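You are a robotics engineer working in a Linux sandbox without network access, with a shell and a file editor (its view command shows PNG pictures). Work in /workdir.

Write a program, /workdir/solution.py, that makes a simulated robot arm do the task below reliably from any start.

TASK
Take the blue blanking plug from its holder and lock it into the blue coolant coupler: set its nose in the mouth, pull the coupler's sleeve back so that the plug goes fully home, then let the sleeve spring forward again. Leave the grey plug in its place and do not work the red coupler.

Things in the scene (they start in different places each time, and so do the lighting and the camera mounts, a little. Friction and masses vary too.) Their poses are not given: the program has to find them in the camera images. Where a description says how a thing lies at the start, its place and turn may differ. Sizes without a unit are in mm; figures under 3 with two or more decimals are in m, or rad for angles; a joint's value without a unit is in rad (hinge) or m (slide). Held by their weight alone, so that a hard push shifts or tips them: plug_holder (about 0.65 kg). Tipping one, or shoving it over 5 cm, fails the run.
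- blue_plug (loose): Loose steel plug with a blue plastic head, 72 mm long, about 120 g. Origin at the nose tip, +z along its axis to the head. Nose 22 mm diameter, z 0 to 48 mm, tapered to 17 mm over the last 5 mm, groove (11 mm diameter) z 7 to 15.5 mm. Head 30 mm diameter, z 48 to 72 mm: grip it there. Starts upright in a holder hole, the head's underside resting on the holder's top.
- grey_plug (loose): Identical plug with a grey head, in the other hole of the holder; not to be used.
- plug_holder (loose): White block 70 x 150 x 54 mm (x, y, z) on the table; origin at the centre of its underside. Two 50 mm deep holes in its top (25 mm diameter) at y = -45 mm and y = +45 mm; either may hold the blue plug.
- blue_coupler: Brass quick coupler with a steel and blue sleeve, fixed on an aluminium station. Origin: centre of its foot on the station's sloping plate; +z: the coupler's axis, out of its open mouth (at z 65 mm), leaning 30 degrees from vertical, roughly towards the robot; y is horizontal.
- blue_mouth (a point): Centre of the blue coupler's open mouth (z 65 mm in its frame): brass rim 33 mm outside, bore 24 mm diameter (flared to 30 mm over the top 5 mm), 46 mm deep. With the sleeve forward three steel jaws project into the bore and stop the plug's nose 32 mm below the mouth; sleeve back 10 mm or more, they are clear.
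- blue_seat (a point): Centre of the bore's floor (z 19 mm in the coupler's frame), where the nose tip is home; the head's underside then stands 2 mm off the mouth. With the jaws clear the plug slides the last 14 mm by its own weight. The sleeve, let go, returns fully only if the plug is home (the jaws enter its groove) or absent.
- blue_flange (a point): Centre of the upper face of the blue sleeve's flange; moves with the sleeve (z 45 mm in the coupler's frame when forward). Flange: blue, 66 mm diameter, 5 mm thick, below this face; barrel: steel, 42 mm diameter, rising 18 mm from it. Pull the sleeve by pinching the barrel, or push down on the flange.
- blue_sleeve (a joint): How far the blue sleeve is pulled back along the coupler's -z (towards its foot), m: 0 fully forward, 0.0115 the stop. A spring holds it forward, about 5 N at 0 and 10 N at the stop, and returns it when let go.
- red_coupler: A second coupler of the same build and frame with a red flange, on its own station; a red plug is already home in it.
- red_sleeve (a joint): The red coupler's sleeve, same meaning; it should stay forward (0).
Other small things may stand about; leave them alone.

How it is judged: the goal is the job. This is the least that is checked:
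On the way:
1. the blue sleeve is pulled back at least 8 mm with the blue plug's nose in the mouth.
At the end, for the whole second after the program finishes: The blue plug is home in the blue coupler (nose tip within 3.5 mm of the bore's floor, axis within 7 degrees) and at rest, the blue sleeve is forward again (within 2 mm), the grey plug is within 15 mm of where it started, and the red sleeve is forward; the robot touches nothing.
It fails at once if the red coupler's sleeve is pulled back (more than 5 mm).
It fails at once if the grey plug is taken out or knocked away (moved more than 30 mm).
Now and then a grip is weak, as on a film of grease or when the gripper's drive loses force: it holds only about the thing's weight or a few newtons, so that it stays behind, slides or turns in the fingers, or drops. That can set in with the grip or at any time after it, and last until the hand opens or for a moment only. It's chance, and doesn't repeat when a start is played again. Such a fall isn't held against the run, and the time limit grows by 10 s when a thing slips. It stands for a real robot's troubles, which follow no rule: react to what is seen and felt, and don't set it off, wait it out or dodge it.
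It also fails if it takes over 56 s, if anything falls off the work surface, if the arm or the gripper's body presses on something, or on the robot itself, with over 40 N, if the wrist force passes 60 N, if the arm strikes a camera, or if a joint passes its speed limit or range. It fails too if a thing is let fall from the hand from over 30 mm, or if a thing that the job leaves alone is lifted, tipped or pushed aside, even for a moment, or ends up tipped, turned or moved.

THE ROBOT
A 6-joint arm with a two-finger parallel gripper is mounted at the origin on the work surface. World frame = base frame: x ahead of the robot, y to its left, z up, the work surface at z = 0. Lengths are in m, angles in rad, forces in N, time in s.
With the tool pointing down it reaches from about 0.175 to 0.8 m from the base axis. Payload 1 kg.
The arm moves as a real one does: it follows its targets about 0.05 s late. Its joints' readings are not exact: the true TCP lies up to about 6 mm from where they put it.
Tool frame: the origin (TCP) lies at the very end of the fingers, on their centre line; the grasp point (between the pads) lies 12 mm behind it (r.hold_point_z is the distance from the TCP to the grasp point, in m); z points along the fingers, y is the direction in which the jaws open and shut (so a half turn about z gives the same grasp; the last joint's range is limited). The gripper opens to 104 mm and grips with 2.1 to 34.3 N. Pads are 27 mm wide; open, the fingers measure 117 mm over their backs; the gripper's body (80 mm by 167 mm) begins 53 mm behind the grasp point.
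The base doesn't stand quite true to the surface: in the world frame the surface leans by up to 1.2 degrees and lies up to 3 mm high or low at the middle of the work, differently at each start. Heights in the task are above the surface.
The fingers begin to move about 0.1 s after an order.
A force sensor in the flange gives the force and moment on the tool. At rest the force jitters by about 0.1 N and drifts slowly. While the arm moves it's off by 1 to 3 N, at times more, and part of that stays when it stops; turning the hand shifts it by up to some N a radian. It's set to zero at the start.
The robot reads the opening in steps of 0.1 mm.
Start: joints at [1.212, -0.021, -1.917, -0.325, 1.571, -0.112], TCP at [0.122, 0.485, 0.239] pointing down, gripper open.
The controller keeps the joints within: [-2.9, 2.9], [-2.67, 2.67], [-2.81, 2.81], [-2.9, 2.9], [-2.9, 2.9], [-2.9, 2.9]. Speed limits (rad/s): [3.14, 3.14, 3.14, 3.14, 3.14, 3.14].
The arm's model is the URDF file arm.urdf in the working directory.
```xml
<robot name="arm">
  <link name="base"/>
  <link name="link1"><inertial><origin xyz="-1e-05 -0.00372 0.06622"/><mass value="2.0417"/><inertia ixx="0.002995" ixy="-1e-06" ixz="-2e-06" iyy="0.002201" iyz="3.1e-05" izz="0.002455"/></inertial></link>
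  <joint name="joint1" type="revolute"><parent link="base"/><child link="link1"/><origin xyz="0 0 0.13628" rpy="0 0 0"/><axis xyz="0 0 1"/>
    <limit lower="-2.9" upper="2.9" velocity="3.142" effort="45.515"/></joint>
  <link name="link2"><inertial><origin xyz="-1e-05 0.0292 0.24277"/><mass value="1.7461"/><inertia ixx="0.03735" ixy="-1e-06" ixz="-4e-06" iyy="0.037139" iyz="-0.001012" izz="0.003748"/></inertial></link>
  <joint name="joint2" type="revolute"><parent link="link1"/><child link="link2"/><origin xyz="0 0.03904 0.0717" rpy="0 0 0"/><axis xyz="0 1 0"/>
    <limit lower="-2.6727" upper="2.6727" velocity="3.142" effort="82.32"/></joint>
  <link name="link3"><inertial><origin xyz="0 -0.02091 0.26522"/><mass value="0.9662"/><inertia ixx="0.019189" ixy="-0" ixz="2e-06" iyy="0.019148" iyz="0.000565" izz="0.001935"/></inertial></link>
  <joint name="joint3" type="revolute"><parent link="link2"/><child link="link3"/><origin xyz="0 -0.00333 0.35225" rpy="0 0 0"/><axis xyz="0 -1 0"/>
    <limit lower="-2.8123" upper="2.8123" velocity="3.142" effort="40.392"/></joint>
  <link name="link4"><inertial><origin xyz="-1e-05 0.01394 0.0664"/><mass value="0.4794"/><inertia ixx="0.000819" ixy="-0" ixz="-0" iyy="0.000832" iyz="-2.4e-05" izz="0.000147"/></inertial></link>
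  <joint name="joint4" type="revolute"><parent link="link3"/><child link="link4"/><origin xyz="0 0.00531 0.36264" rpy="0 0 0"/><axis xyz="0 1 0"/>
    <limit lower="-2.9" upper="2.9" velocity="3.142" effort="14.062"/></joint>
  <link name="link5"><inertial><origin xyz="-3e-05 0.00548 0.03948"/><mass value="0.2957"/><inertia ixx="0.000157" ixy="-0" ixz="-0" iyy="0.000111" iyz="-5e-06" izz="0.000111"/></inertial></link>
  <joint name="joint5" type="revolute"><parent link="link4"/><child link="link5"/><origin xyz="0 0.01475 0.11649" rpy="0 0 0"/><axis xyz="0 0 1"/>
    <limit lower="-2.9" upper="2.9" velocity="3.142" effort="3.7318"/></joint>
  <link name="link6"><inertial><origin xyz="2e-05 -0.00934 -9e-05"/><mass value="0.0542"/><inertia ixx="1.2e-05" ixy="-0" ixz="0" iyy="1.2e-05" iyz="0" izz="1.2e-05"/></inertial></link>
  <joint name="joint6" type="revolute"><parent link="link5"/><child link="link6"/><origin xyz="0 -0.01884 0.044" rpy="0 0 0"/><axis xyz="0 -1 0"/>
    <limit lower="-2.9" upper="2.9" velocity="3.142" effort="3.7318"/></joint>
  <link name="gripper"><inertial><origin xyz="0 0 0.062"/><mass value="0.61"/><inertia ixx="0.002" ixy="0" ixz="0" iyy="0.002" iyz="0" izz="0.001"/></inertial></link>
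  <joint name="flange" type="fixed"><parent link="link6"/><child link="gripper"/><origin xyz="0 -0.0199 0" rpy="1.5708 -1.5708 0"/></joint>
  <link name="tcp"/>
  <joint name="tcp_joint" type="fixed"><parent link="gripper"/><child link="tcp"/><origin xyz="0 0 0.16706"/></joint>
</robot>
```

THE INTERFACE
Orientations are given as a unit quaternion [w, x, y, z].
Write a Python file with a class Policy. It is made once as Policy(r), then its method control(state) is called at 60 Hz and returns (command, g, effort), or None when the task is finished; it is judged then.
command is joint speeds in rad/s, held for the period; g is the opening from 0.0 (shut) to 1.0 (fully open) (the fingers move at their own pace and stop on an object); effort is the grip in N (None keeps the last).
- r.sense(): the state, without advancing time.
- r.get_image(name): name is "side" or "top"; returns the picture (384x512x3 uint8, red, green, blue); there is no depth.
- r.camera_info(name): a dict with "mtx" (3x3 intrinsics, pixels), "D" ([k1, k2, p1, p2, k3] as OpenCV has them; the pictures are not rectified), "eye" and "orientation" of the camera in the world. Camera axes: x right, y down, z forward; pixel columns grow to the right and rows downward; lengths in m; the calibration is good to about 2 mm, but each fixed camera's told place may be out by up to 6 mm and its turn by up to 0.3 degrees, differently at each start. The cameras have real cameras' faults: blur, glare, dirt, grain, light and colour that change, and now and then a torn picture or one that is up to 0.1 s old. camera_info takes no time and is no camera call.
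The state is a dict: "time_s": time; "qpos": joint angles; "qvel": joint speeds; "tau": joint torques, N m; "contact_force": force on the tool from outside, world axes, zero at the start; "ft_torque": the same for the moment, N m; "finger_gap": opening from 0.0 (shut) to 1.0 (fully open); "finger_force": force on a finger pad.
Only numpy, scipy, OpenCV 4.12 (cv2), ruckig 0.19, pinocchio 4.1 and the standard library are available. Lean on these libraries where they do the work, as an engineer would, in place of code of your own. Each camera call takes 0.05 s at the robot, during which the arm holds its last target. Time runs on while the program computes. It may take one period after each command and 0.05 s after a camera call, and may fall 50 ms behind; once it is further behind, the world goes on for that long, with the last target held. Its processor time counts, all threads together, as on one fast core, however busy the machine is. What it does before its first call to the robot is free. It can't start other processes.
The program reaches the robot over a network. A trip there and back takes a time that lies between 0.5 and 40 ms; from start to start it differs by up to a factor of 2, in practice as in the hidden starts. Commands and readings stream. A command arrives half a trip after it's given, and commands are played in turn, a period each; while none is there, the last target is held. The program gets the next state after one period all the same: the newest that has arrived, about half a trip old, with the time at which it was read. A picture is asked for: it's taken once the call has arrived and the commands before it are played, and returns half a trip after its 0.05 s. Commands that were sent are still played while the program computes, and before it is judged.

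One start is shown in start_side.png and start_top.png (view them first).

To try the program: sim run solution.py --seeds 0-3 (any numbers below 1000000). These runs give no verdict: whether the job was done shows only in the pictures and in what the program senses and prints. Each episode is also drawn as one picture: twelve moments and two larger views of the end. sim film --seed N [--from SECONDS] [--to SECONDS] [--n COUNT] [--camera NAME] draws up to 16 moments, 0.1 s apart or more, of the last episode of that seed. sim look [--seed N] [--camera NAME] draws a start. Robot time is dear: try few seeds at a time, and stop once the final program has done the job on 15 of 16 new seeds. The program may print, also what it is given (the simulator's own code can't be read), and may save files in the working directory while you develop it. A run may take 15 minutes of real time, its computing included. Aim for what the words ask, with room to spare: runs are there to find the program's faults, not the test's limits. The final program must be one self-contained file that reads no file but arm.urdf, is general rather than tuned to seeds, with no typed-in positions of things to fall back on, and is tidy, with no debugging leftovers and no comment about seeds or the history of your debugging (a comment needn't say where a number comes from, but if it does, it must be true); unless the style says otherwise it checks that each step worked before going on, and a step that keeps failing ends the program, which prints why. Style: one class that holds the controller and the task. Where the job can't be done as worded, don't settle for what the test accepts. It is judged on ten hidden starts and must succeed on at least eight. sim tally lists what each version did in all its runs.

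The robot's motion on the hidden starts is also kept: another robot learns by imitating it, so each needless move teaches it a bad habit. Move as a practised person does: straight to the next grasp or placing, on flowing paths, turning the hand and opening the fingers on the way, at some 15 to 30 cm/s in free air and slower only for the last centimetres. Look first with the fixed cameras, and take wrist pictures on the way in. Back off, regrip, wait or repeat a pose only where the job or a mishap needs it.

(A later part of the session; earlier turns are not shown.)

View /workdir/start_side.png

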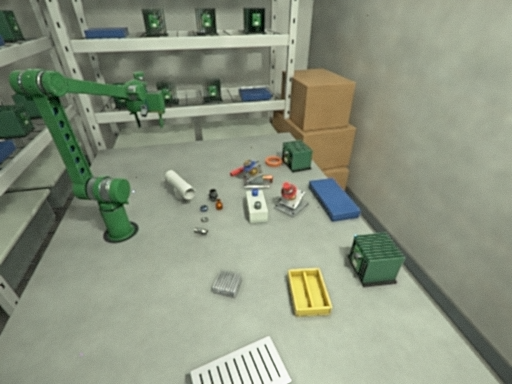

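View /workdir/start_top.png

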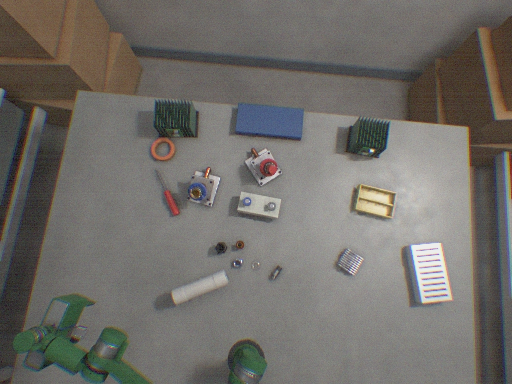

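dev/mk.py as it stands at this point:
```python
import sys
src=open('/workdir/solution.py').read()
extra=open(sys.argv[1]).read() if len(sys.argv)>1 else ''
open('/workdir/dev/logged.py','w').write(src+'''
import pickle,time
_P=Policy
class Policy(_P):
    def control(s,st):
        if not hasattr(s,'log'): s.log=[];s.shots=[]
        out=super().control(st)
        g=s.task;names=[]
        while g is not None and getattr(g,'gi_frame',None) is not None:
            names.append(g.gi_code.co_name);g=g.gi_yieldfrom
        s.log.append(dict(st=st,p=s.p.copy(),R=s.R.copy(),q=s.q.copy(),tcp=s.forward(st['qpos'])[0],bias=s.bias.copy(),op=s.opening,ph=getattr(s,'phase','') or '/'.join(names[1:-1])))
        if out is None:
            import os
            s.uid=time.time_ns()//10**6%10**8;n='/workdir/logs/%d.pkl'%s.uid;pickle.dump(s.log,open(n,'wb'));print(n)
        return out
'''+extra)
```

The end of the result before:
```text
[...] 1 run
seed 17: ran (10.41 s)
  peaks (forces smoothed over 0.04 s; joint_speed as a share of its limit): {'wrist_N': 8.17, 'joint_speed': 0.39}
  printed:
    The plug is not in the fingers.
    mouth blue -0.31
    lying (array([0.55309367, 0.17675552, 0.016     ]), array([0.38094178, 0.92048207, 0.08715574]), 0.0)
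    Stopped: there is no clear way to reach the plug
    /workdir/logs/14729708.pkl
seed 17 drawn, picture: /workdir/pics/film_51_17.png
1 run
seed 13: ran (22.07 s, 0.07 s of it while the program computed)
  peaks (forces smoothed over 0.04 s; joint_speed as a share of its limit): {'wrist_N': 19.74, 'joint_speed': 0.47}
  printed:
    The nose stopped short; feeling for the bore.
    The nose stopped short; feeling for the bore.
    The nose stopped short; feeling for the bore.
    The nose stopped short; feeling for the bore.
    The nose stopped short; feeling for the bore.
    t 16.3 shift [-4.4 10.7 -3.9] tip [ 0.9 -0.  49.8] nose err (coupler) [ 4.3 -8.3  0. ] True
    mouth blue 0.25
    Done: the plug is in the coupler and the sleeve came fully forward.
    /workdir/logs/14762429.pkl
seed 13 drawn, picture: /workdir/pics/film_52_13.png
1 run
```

```bash
cd /workdir; sed -n 1,300p solution.py; awk 'length>120{print FILENAME": "FNR}' solution.py
```

```bash
cd /workdir; sed -n '/-- planning/,$p' solution.py; python - <<'E'
import pickle,numpy as np,cv2
im=np.full((700,1500,3),255,np.uint8)
for k,n in enumerate((14050701,14714582,14688540)):
    L=pickle.load(open('logs/%d.pkl'%n,'rb'));t=np.array([l['st']['time_s'] for l in L]);p=np.array([l['tcp'] for l in L]);v=np.linalg.norm(np.gradient(p,axis=0),axis=1)*60
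    c=[(255,0,0),(0,140,0),(0,0,255)][k]
    if k<2:
        cv2.polylines(im,[np.c_[t*100,690-v*800].astype(np.int32)],0,c,1)
        cv2.polylines(im,[np.c_[700-p[:,1]*1200,400-p[:,2]*1200].astype(np.int32)],0,c,2)
        cv2.polylines(im,[np.c_[700+p[:,0]*1200,400-p[:,2]*1200].astype(np.int32)],0,c,1)
cv2.imwrite('/tmp/p.png',im)
E
```

View /tmp/p.png

```text
"""Lock the blue blanking plug into the blue coolant coupler.

The top camera finds the things.  Gripping the plug shows by touch how far camera and arm
disagree, and that offset is carried over to the coupler, where the plug is fed in under force
control.  The hand then lets go, pinches the sleeve's barrel, and feels the sleeve go back to its
stop and come fully forward again.  Lengths are in m, angles in rad, forces in N.
"""
from itertools import product

import cv2
import numpy as np
import pinocchio as pin
from ruckig import InputParameter, Ruckig, Trajectory
from scipy.ndimage import map_coordinates
from scipy.optimize import minimize
from scipy.spatial.distance import cdist
from scipy.spatial.transform import Rotation

DT = 1 / 60
UP = np.array([0.0, 0.0, 1.0])
ANGLES = np.linspace(0, 2 * np.pi, 32, endpoint=False)
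CIRCLE = np.c_[np.cos(ANGLES), np.sin(ANGLES), np.zeros(32)]

# The hand.  Boxes are (centre, half size) in the tool frame.
FULL_GAP, WORK_GAP, GRIP = 0.104, 0.056, 34.0
FIRM = 12.0                 # least pad force of a sound grip
PAD_LEVER = 0.155           # from the force sensor to the pads
PAD_HALF_WIDTH = 0.0135
BODY = ([0, 0, -0.116], [0.040, 0.0835, 0.0515])
FINGERS = ([0, 0, -0.032], [PAD_HALF_WIDTH, WORK_GAP / 2 + 0.008, 0.032])
WRIST_RADIUS, WRIST_FLOOR = 0.055, 0.13                 # the floor keeps it over small clutter
DOWN = np.array([[0, 1, 0], [1, 0, 0], [0, 0, -1.0]])   # pointing down, jaws along x

# Plug and holder.
HEAD_WIDTH, HEAD_LENGTH, TIP_TO_HEAD = 0.030, 0.024, 0.060      # the last to the head's centre
LYING_SLOPE, LYING_HEIGHT = np.radians(5), 0.016                # of its axis and its head's centre
HOLDER_TOP, HOLDER_HALF, HOLE_OFFSET = 0.054, np.array([0.075, 0.035, 0.0]), 0.045

# The coupler; heights along its axis count from the flange's upper face.
LEAN = np.radians(30)
FOOT, JAWS, PINCH, MOUTH, PLUG_TOP = -0.045, -0.012, 0.008, 0.020, 0.046
FLANGE_RADIUS, BARREL_WIDTH, STROKE = 0.033, 0.042, 0.0115

# The station's build, measured in pictures and by touch: the flange's height over the table, and
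# the copper pipe and the dark bolts from the flange (x level and away from the lean, z up).
FLANGE_HEIGHT = 0.099
PIPE = np.array([0.092, 0.0, -0.054])
BOLTS = np.array([[x, side * y, z] for side in (1, -1) for x, y, z in
                  ((0.049, 0.034, -0.012), (-0.0095, 0.034, -0.048), (-0.020, 0.042, -0.080))])

# The top camera's lens draws red larger and blue smaller than green (measured in its pictures).
COLOUR_SCALE = (1.006, 1.0, 0.993)


class Failure(Exception):
    """The job cannot go on."""


class Slip(Exception):
    """The plug is no longer held firmly."""


def unit(v):
    return v / np.linalg.norm(v)


def across(v, direction):
    """The part of v at right angles to a unit direction."""
    return v - (v @ direction) * direction


def yaw(angle):
    return pin.rpy.rpyToMatrix(0, 0, angle)


def leaning(heading):
    """The axes of a coupler whose station points along heading."""
    return pin.rpy.rpyToMatrix(0, -LEAN, heading)


def lattice(xs, ys, z):
    return np.stack(np.broadcast_arrays(np.asarray(xs)[:, None], np.asarray(ys), z), -1)


def climb(score, start, steps):
    """The local maximum of score near start."""
    n = len(start)
    options = {"initial_simplex": np.vstack([np.zeros(n), np.eye(n)]), "xatol": 0.05, "fatol": 1e-3, "maxfev": 120}
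    fit = minimize(lambda z: -score(start + z * steps), np.zeros(n), method="Nelder-Mead", options=options)
    return start + fit.x * steps


class Policy:
    def __init__(self, r):
        self.r = r
        self.model = pin.buildModelFromUrdf("arm.urdf")
        self.data = self.model.createData()
        self.frame = self.model.getFrameId("tcp")
        self.limits = self.model.upperPositionLimit - 0.05
        self.opening = WORK_GAP
        self.wrench, self.mean_wrench, self.bias = np.zeros((3, 6))
        self.shift = np.zeros(3)    # where the arm finds a thing, less where the camera sees it
        self.tip = None             # the held plug's nose tip in the tool frame
        self.task = self.job()

    def control(self, state):
        self.state = state
        try:
            return next(self.task, None)
        except Failure as reason:
            print("Stopped:", reason)
            return None

    # ------------------------------------------------------------------ the task

    def job(self):
        self.q = self.state["qpos"].copy()
        self.p, self.R = self.start = self.forward(self.q)
        self.survey()
        plug = (self.head, UP, HOLDER_TOP)      # head's centre, axis, height of what it rests on
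        for self.attempt in range(5):
            flange, sure = self.flange + self.shift, False
            if plug is not None:
                try:
                    hand = yield from self.pick(*plug)
                    flange, sure = yield from self.insert(hand)
                except Slip:
                    plug = yield from self.recover(plug)
                    continue
            yield from self.work_sleeve(flange, sure)
            yield from self.withdraw()
            self.look(3)
            if self.plug_in_mouth():
                print("Done: the plug is in the coupler and the sleeve came fully forward.")
                return
            print("The coupler is empty.")
            plug = yield from self.search()
        raise Failure("the plug keeps getting lost")

    def pick(self, head, along, surface):
        """Grip the plug's head.  Returns the hand's orientation for the coupler."""
        upright = along[2] > 0.9
        grasp, R, R_insert = self.plan_grasp(head + self.shift, along, surface + self.shift[2])
        self.opening = WORK_GAP
        if np.linalg.norm(self.p - grasp) > 0.015:
            yield from self.fly(grasp + 0.012 * UP, R, arrive=0.03 * UP, end_speed=0.03)
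        self.tare()
        if not (yield from self.press(-UP, 0.03, 0.032, 5, line=grasp)):
            raise Failure("the fingertips found no surface beside the plug")
        rise = self.tcp[2] - grasp[2]
        self.opening = HEAD_WIDTH + 0.02
        yield from self.move([np.r_[self.p[:2], self.tcp[2] + 0.0015]], limit=np.inf)
        centre = yield from self.pinch(HEAD_WIDTH)
        self.grip_place, self.sagged = self.tcp, False
        if centre is None:
            raise Slip
        felt = head + self.shift + rise * UP
        if upright:
            felt += ((centre - felt) @ R[:, 1]) * R[:, 1]
            self.shift = felt - head
        self.tip = (R.T @ (felt - self.tcp) - TIP_TO_HEAD * R_insert.T @ self.axis) * [1, 0, 1]
        return R_insert

    def insert(self, R):
        """Carry the plug over and feed its nose in as far as the jaws.

        Returns the flange's centre as felt, and whether its place along the axis can be trusted."""
        axis = self.axis
        entry = self.flange + self.shift + MOUTH * axis - R @ self.tip
        yield from self.fly(entry + 0.014 * axis, R, leave=0.052 * UP, arrive=0.015 * axis, end_speed=0.035)
        self.tare()
        sideways = np.array([R[:, 1], np.cross(axis, R[:, 1]), axis])
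        rings = [np.c_[np.cos(a), np.sin(a), 0 * a] * radius for radius, a in
                 ((0.008, np.arange(6) * np.pi / 3), (0.015, np.arange(8) * np.pi / 4))]
        aim, confined = entry, False
        for offset in np.vstack(rings) @ sideways:
            # Give the nose time to slide down the flare; once past it, the next stop is the jaws.
            past_flare = (self.tcp - entry) @ axis + 0.018
            if not ((yield from self.press(-axis, 0.035, past_flare, 8, give=0.004, line=aim, patience=0.4))
                    or (yield from self.press(-axis, 0.035, 0.045, 8, give=0.004, patience=0.06))):
                raise Failure("the plug met nothing at the coupler")
            depth = (entry - self.tcp) @ axis
            if depth > 0.022 or confined:
                sure = abs(depth - (MOUTH - JAWS)) < 0.007 and not self.sagged
                nose = self.tcp + across(self.p - self.tcp, axis) + R @ self.tip
                flange = nose + (-JAWS if sure else depth - MOUTH) * axis
                return flange, sure
            # Short of the jaws: either on the rim, or in the bore with the plug slid out in the
            # fingers.  A step aside tells which, and is the next try if the nose is free.
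            print("The nose stopped short; feeling for the bore.")
            for _ in range(30):     # the sleeve may have given way under the nose
                self.p = self.p + 0.03 * DT * axis
                yield from self.step()
                if self.force @ axis < 2:
                    break
            yield from self.move([self.tcp + 0.007 * axis], limit=np.inf)
            self.tare()
            aim = entry + offset
            confined = not (yield from self.move([self.p + across(aim - self.p, axis)], speed=0.03, limit=6))
            if confined:
                aim = None
        raise Failure("the nose did not find the mouth")

    def work_sleeve(self, flange, sure):
        """Let the plug go, pull the sleeve back by its barrel and follow it forward again."""
        axis = self.axis
        self.tip, self.opening = None, WORK_GAP
        yield from self.wait(0.15)
        if self.R[:, 2] @ axis > -0.99 or np.linalg.norm(self.p - flange) > 0.08:
            bottom = flange + (PINCH - STROKE) * axis
            (_, R), = self.choose([[(bottom, leaning(self.heading) @ hand)] for hand in self.hands()], "the sleeve")
            yield from self.fly(flange + 0.04 * axis, R, leave=-0.03 * self.R[:, 2], arrive=0.035 * axis)
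            sure = False
        for _ in range(4):
            if not sure:
                height = max((self.p - flange) @ axis, 0.012)
                yield from self.move([flange + height * axis], speed=0.05, limit=np.inf)
                self.tare()
                if not (yield from self.press(-axis, 0.03, height + 0.02, 4.5, line=flange)):
                    raise Failure("the fingertips did not find the flange")
                flange = flange + ((self.tcp - flange) @ axis) * axis
            yield from self.move([flange + PINCH * axis], speed=0.1)
            centre = yield from self.pinch(BARREL_WIDTH)
            if self.gap > HEAD_WIDTH / 2:
                flange = flange + ((self.tcp - flange) @ self.R[:, 1]) * self.R[:, 1]
            worked = centre is not None and (yield from self.stroke())
            self.opening = WORK_GAP
            yield from self.wait(0.15)
            if worked:
                return
            print("The sleeve did not make its full stroke; gripping it again.")
            sure = False
        raise Failure("the sleeve does not go fully back and forward")

    def stroke(self):
        """Take the pinched sleeve to its stop and back.  True if it went all the way each time."""
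        for direction, limit, pause in ((-self.axis, 22, 0.2), (self.axis, 1, 0)):
            start = self.tcp
            yield from self.press(direction, 0.035, STROKE - 0.004, limit, give=0.002)
            stopped = yield from self.press(direction, 0.012, 0.007, limit, give=0.002)
            if not stopped or abs((self.tcp - start) @ direction - STROKE) > 0.0015:
                return False
            yield from self.wait(pause)     # the plug slides home
        return True

    def withdraw(self):
        """Off the plug and back towards the base, which frees the camera's view of the coupler."""
        clear = self.p + 0.045 * self.axis
        corner = clear + 0.05 * self.axis
        goal = corner + 0.08 * unit(across(self.axis, UP))
        if not (yield from self.move(self.curve(clear, corner, corner, goal))):
            raise Failure("the hand ran into something as it left the coupler")

    def recover(self, plug):
        """React to a weak or lost grip.  Returns the plug's place, or None if it is in the coupler."""
        lifted, self.tip = self.tip is not None, None
        lost_at = self.tcp - self.grip_place
        print("The grip on the plug is weak." if self.gap > HEAD_WIDTH / 2 else "The plug is not in the fingers.")
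        yield from self.halt()
        held = self.gap > HEAD_WIDTH / 2
        if held and lifted:
            yield from self.press(-UP, 0.035, self.tcp[2] - self.grip_place[2], 6, line=self.grip_place)
        self.opening = WORK_GAP
        yield from self.wait(0.25)
        # Lost while its nose was still in the hole, it has slid back to where it stood.
        in_hole = lifted and lost_at[2] < TIP_TO_HEAD + 0.005 and np.linalg.norm(lost_at[:2]) < 0.015
        if plug[1][2] > 0.9 and (held or in_hole):
            return plug
        return (yield from self.search())

    def search(self):
        """Stand clear and look for the plug.  Returns its place, or None if it is in the coupler."""
        tucked = 0.27 * unit(across(self.p, UP)) + 0.24 * UP
        for p, R in ((tucked, yaw(self.heading) @ DOWN), self.start):
            yield from self.fly(p, R, leave=-0.03 * self.R[:, 2])
            yield from self.wait(0.2)
            self.look()
            if self.plug_in_mouth():
                return None
            head = self.fit_head(self.head)
            if np.linalg.norm(head - self.head) < 0.01 and self.head_score(head) > 0.5 * self.head_contrast:
                return head, UP, HOLDER_TOP
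            lying = self.find_lying_plug()
            if lying is not None:
                return lying
        raise Failure("the plug fell and cannot be seen")

    # ------------------------------------------------------------------ seeing

    def look(self, count=4):
        """Merge some top pictures into colour maps, in units of the table's brightness."""
        info = self.r.camera_info("top")
        shots = np.array([self.r.get_image("top") for _ in range(count)])
        image = (shots.sum(0, dtype=np.float32) - shots.max(0) - shots.min(0)) / (count - 2)
        self.eye = info["eye"]
        self.projection = info["mtx"] @ Rotation.from_quat(info["orientation"], scalar_first=True).as_matrix().T
        h, w = image.shape[:2]
        colours = []
        for channel, scale in zip(cv2.split(cv2.undistort(image, info["mtx"], info["D"])), COLOUR_SCALE):
            warp = np.c_[scale * np.eye(2), (1 - scale) * info["mtx"][:2, 2]]
```

```text
    # ------------------------------------------------------------------ planning

    def forward(self, q):
        pin.framesForwardKinematics(self.model, self.data, q)
        pose = self.data.oMf[self.frame]
        return pose.translation.copy(), pose.rotation.copy()

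    def inverse(self, q, p, R):
        """Joint angles near q for the pose, and the error left before the last iteration."""
        for _ in range(4):
            here, facing = self.forward(q)
            J = pin.computeFrameJacobian(self.model, self.data, q, self.frame, pin.LOCAL_WORLD_ALIGNED)
            error = np.r_[p - here, pin.log3(R @ facing.T)]
            q = q + J.T @ np.linalg.solve(J @ J.T + 1e-5 * np.eye(6), error)
        return q, np.linalg.norm(error)

    def reachable(self, poses):
        """Whether the joints can take the hand through the poses, the wrist clear at each."""
        q = self.q
        for p, R in poses:
            p0, R0 = self.forward(q)
            for k in np.linspace(0.1, 1, 10):
                q, error = self.inverse(q, p0 + k * (p - p0), pin.exp3(k * pin.log3(R @ R0.T)) @ R0)
                if error > 0.002 or np.any(np.abs(q) > self.limits - 0.05):
                    return False
            wrist = np.array([self.data.oMi[joint].translation for joint in (4, 5, 6)])
            if wrist[:, 2].min() < WRIST_FLOOR or cdist(wrist, self.obstacles).min() < WRIST_RADIUS:
                return False
        return True

    def room(self, p, R, box, above=-np.inf):
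        """Distance from a box of the hand to the nearest obstacle higher than above."""
        points = self.obstacles + self.shift
        beyond = np.abs((points[points[:, 2] > above] - p) @ R - box[0]) - box[1]
        return np.linalg.norm(np.maximum(beyond, 0), axis=1).min()

    def choose(self, options, what, surface=None):
        """The first list of poses that leaves ample room, or else the roomiest, within reach."""
        def room(poses):
            rooms = [self.room(p, R, BODY) for p, R in poses]
            if surface is not None:
                rooms.append(3 * self.room(*poses[0], FINGERS, surface + 0.005))
            return min(0.015, *rooms)

        for clear, poses in sorted(((room(poses), poses) for poses in options), key=lambda option: -option[0]):
            if clear > 0.002 and self.reachable(poses):
                return poses
        raise Failure(f"there is no clear way to reach {what}")

    @staticmethod
    def hands():
        """Downward orientations, best first: jaws in the plane of the lean cradle a leaning plug."""
        return [yaw(angle) @ DOWN for angle in sorted(np.radians(np.arange(-180, 180, 15)), key=abs)]

    def plan_grasp(self, head, along, surface):
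        """Returns the TCP as the fingertips meet the surface, and the hand there and at the coupler."""
        flange, options = self.flange + self.shift, []
        if along[2] > 0.9:
            # The same turn of the hand at both ends lets an unfelt offset across the pads cancel.
            for hand in self.hands():
                options.append([(np.r_[head[:2], surface], yaw(self.heading) @ hand),
                                (flange + (PINCH - STROKE) * self.axis, leaning(self.heading) @ hand)])
        else:
            # Tilted towards the nose, the hand stays near upright when the plug is in the coupler.
            # Where room is short it comes in askew, and the closing pads square the plug up.
            for skew, tilt, half_turn in product(np.radians([0, 20, -20]), np.radians([40, 30, 20, 10, 0]), (0, np.pi)):
                squared = yaw(skew) @ along
                side = unit(np.cross(UP, squared))
                R = pin.exp3(side * tilt) @ yaw(np.arctan2(side[1], side[0]) + half_turn) @ DOWN
                grasp = np.r_[(head + self.r.hold_point_z * R[:, 2])[:2], surface + PAD_HALF_WIDTH * np.sin(tilt)]
                for spin in np.radians([180, 140, 220, 100, 260]):
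                    carry = leaning(self.heading) @ yaw(spin) @ np.array([np.cross(side, squared), side, squared])
                    seated = flange + (JAWS + TIP_TO_HEAD) * self.axis + carry @ (grasp - head)
                    options.append([(grasp, R), (seated, carry @ R)])
        (grasp, R), (_, R_insert) = self.choose(options, "the plug", surface)
        return grasp, R, R_insert

    @staticmethod
    def curve(a, b, c, d):
        u = np.linspace(0, 1, 120)[:, None]
        return (1 - u) ** 3 * a + 3 * u * (1 - u) ** 2 * b + 3 * u ** 2 * (1 - u) * c + u ** 3 * d

    def path_room(self, path, R):
        """The least room of hand and plug along an arc, away from its two ends."""
        swing, rooms = pin.log3(R @ self.R.T), [np.inf]
        for k, p in zip(np.linspace(0, 1, len(path))[::5], path[::5]):
            if np.linalg.norm((path[[0, -1]] - p)[:, :2], axis=1).min() > 0.03:
                hand = pin.exp3(swing * k * k * (3 - 2 * k)) @ self.R
                boxes = [BODY, FINGERS] if self.tip is None else [BODY, FINGERS, (self.tip, 0.015)]
                rooms += [self.room(p, hand, box) for box in boxes]
        return min(rooms)

    # ------------------------------------------------------------------ moving

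    def step(self):
        """Send one period's command towards the pose (p, R) and take in the next readings."""
        q, _ = self.inverse(self.q, self.p, self.R)
        speed = (np.clip(q, -self.limits, self.limits) - self.q) / DT
        self.speed = speed / max(1, np.abs(speed).max() / 2.2)
        self.q = self.q + self.speed * DT
        yield self.speed, self.opening / FULL_GAP, GRIP
        self.tcp = self.forward(self.state["qpos"])[0]
        self.gap = self.state["finger_gap"] * FULL_GAP
        wrench = np.r_[self.state["contact_force"], self.state["ft_torque"]]
        self.wrench += 0.6 * (wrench - self.wrench)
        self.mean_wrench += 0.15 * (wrench - self.mean_wrench)
        self.force, self.moment = np.split(self.wrench - self.bias, 2)
        if self.tip is not None:
            # The pad force sags when the grip is weak.  Early in the lift the plug can be set down
            # and gripped anew; later the nearest safe place for it is the coupler.
            self.sagged |= self.state["finger_force"] < 0.7 * GRIP
            early = np.linalg.norm(self.tcp - self.grip_place) < 0.03
            if (self.sagged and early and self.attempt < 2) or self.gap < HEAD_WIDTH / 2:
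                raise Slip

    def tare(self):
        self.bias = self.mean_wrench.copy()
        self.force, self.moment = np.zeros((2, 3))

    def wait(self, seconds):
        for _ in range(round(seconds / DT)):
            yield from self.step()

    def halt(self):
        speed = self.speed
        for share in np.linspace(1, 0, 2 + int(10 * np.abs(speed).max()))[1:]:
            self.p, self.R = self.forward(self.q + share * speed * DT)
            yield from self.step()

    def move(self, points, R=None, straight=(0, 0), speed=0.28, end_speed=0.0, limit=20):
        """Follow a path, turning to R between its straight ends.  False if a force stopped it."""
        path = np.array([self.p, *points])
        length = np.r_[0, np.cumsum(np.linalg.norm(np.diff(path, axis=0), axis=1))]
        turning = max(length[-1] - sum(straight), 1e-6)
        R0, swing = self.R, np.zeros(3) if R is None else pin.log3(R @ self.R.T)
        goal, timing = InputParameter(1), Trajectory(1)
        goal.target_position, goal.target_velocity = [length[-1]], [end_speed]
        goal.max_velocity = [max(end_speed, min(speed, 0.8 * turning / (np.linalg.norm(swing) + 1e-9)), 0.005)]
        goal.max_acceleration, goal.max_jerk = [0.7], [5.0]
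        Ruckig(1).calculate(goal, timing)
        for t in np.linspace(0, timing.duration, int(timing.duration / DT) + 2)[1:]:
            s = timing.at_time(t)[0][0]
            k = np.clip((s - straight[0]) / turning, 0, 1)
            self.p = np.array([np.interp(s, length, x) for x in path.T])
            self.R = pin.exp3(swing * k * k * (3 - 2 * k)) @ R0
            yield from self.step()
            if np.linalg.norm(self.force) > limit:
                yield from self.halt()
                return False
        return True

    def fly(self, goal, R, leave=np.zeros(3), arrive=np.zeros(3), end_speed=0.0):
        """One arc to goal with straight ends along leave and arrive, as low as the obstacles allow."""
        a, d = self.p + leave, goal + arrive
        reach = np.linalg.norm((d - a)[:2])
        if reach < 0.015 and np.linalg.norm(pin.log3(R @ self.R.T)) < 0.1:
            arrived = yield from self.move([goal], R, speed=0.12, end_speed=end_speed * (self.p[2] > goal[2] + 0.005))
        else:
            for extra in np.arange(0, 0.16, 0.03):
                handle = np.clip(0.3 * reach, 0.04, 0.14)
                b = a + (unit(leave) * (handle + max(d[2] - a[2], 0) / 2) if leave.any() else (d - a) * [0.4, 0.4, 0])
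                c = d + (unit(arrive) * handle if arrive.any() else (a - d) * [0.4, 0.4, 0])
                path = self.curve(a, b + extra * UP, c + extra * (unit(arrive) if arrive.any() else UP), d)
                if self.path_room(path, R) > 0.012:
                    break
            straight = (np.linalg.norm(leave), np.linalg.norm(arrive))
            arrived = yield from self.move([*path, goal], R, straight, end_speed=end_speed)
        if not arrived and np.linalg.norm(self.p - goal) > 0.02:
            raise Failure("the hand ran into something")

    def press(self, direction, speed, distance, limit, give=0.0, line=None, patience=0.02):
        """Creep along direction until held up by about limit (True) or distance is used up (False).

        Until first contact the TCP is steered onto the line through the given point.  The hand
        yields sideways at give (m/s per N).  Held up means loaded, without headway, for patience s."""
        start, mark, stalled = self.tcp, 0.0, 0.0
        for _ in range(round((3 * abs(distance) / speed + 2) / DT)):
            gone = (self.tcp - start) @ direction
            if gone >= distance:
                return False
            load, side = -self.force @ direction, across(self.force, direction)
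            if gone > mark + 0.001:
                mark, stalled = gone, 0.0
            if load > 0.6 * limit:
                stalled += DT
            if stalled > patience:
                return True
            if np.linalg.norm(self.force) > 2.5:
                line = None
            velocity = direction * speed * np.clip(1.6 * (1 - load / limit), -0.2, 1)
            velocity += give * side * max(0, 1 - 0.8 / (np.linalg.norm(side) + 1e-9))
            if line is not None:
                velocity += 4 * across(line - self.tcp, direction)
            self.p = self.p + velocity * DT
            yield from self.step()
        raise Failure("the hand makes no headway")

    def pinch(self, width):
        """Close on a round thing, centring on it once a finger touches rather than shoving it.

        Returns its centre as felt, or None if the grip is weak or not of this width."""
        jaws, centre, remaining, rest = self.R[:, 1], None, 0.0, None
        self.tare()
        for _ in range(round(1.0 / DT)):
            self.opening = max(self.opening - 0.05 * DT, 0)
            pad = self.state["finger_force"]
            # The moment tells the side of a light touch far better than the force does.
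            push = -self.state["ft_torque"] @ self.R[:, 0] / PAD_LEVER
            if pad < 0.05:
                rest = push if rest is None else rest + 0.3 * (push - rest)
            elif centre is None and rest is not None and pad > 0.25 and abs(push - rest) > 0.5:
                remaining = np.sign(push - rest) * max(self.gap - width + 0.0015, 0) / 2
                centre = self.tcp + remaining * jaws
            slide = np.clip(remaining, -0.04 * DT, 0.04 * DT)
            self.p, remaining = self.p + slide * jaws, remaining - slide
            yield from self.step()
            if np.linalg.norm(self.force) > 20:
                return None
            if self.state["finger_force"] > FIRM or self.gap < width - 0.004:
                break
        if abs(self.gap - width) > 0.004:
            return None
        self.opening = 0.0
        yield from self.wait(0.08)
        if self.state["finger_force"] < FIRM:
            return None
        return self.tcp if centre is None else centre
```

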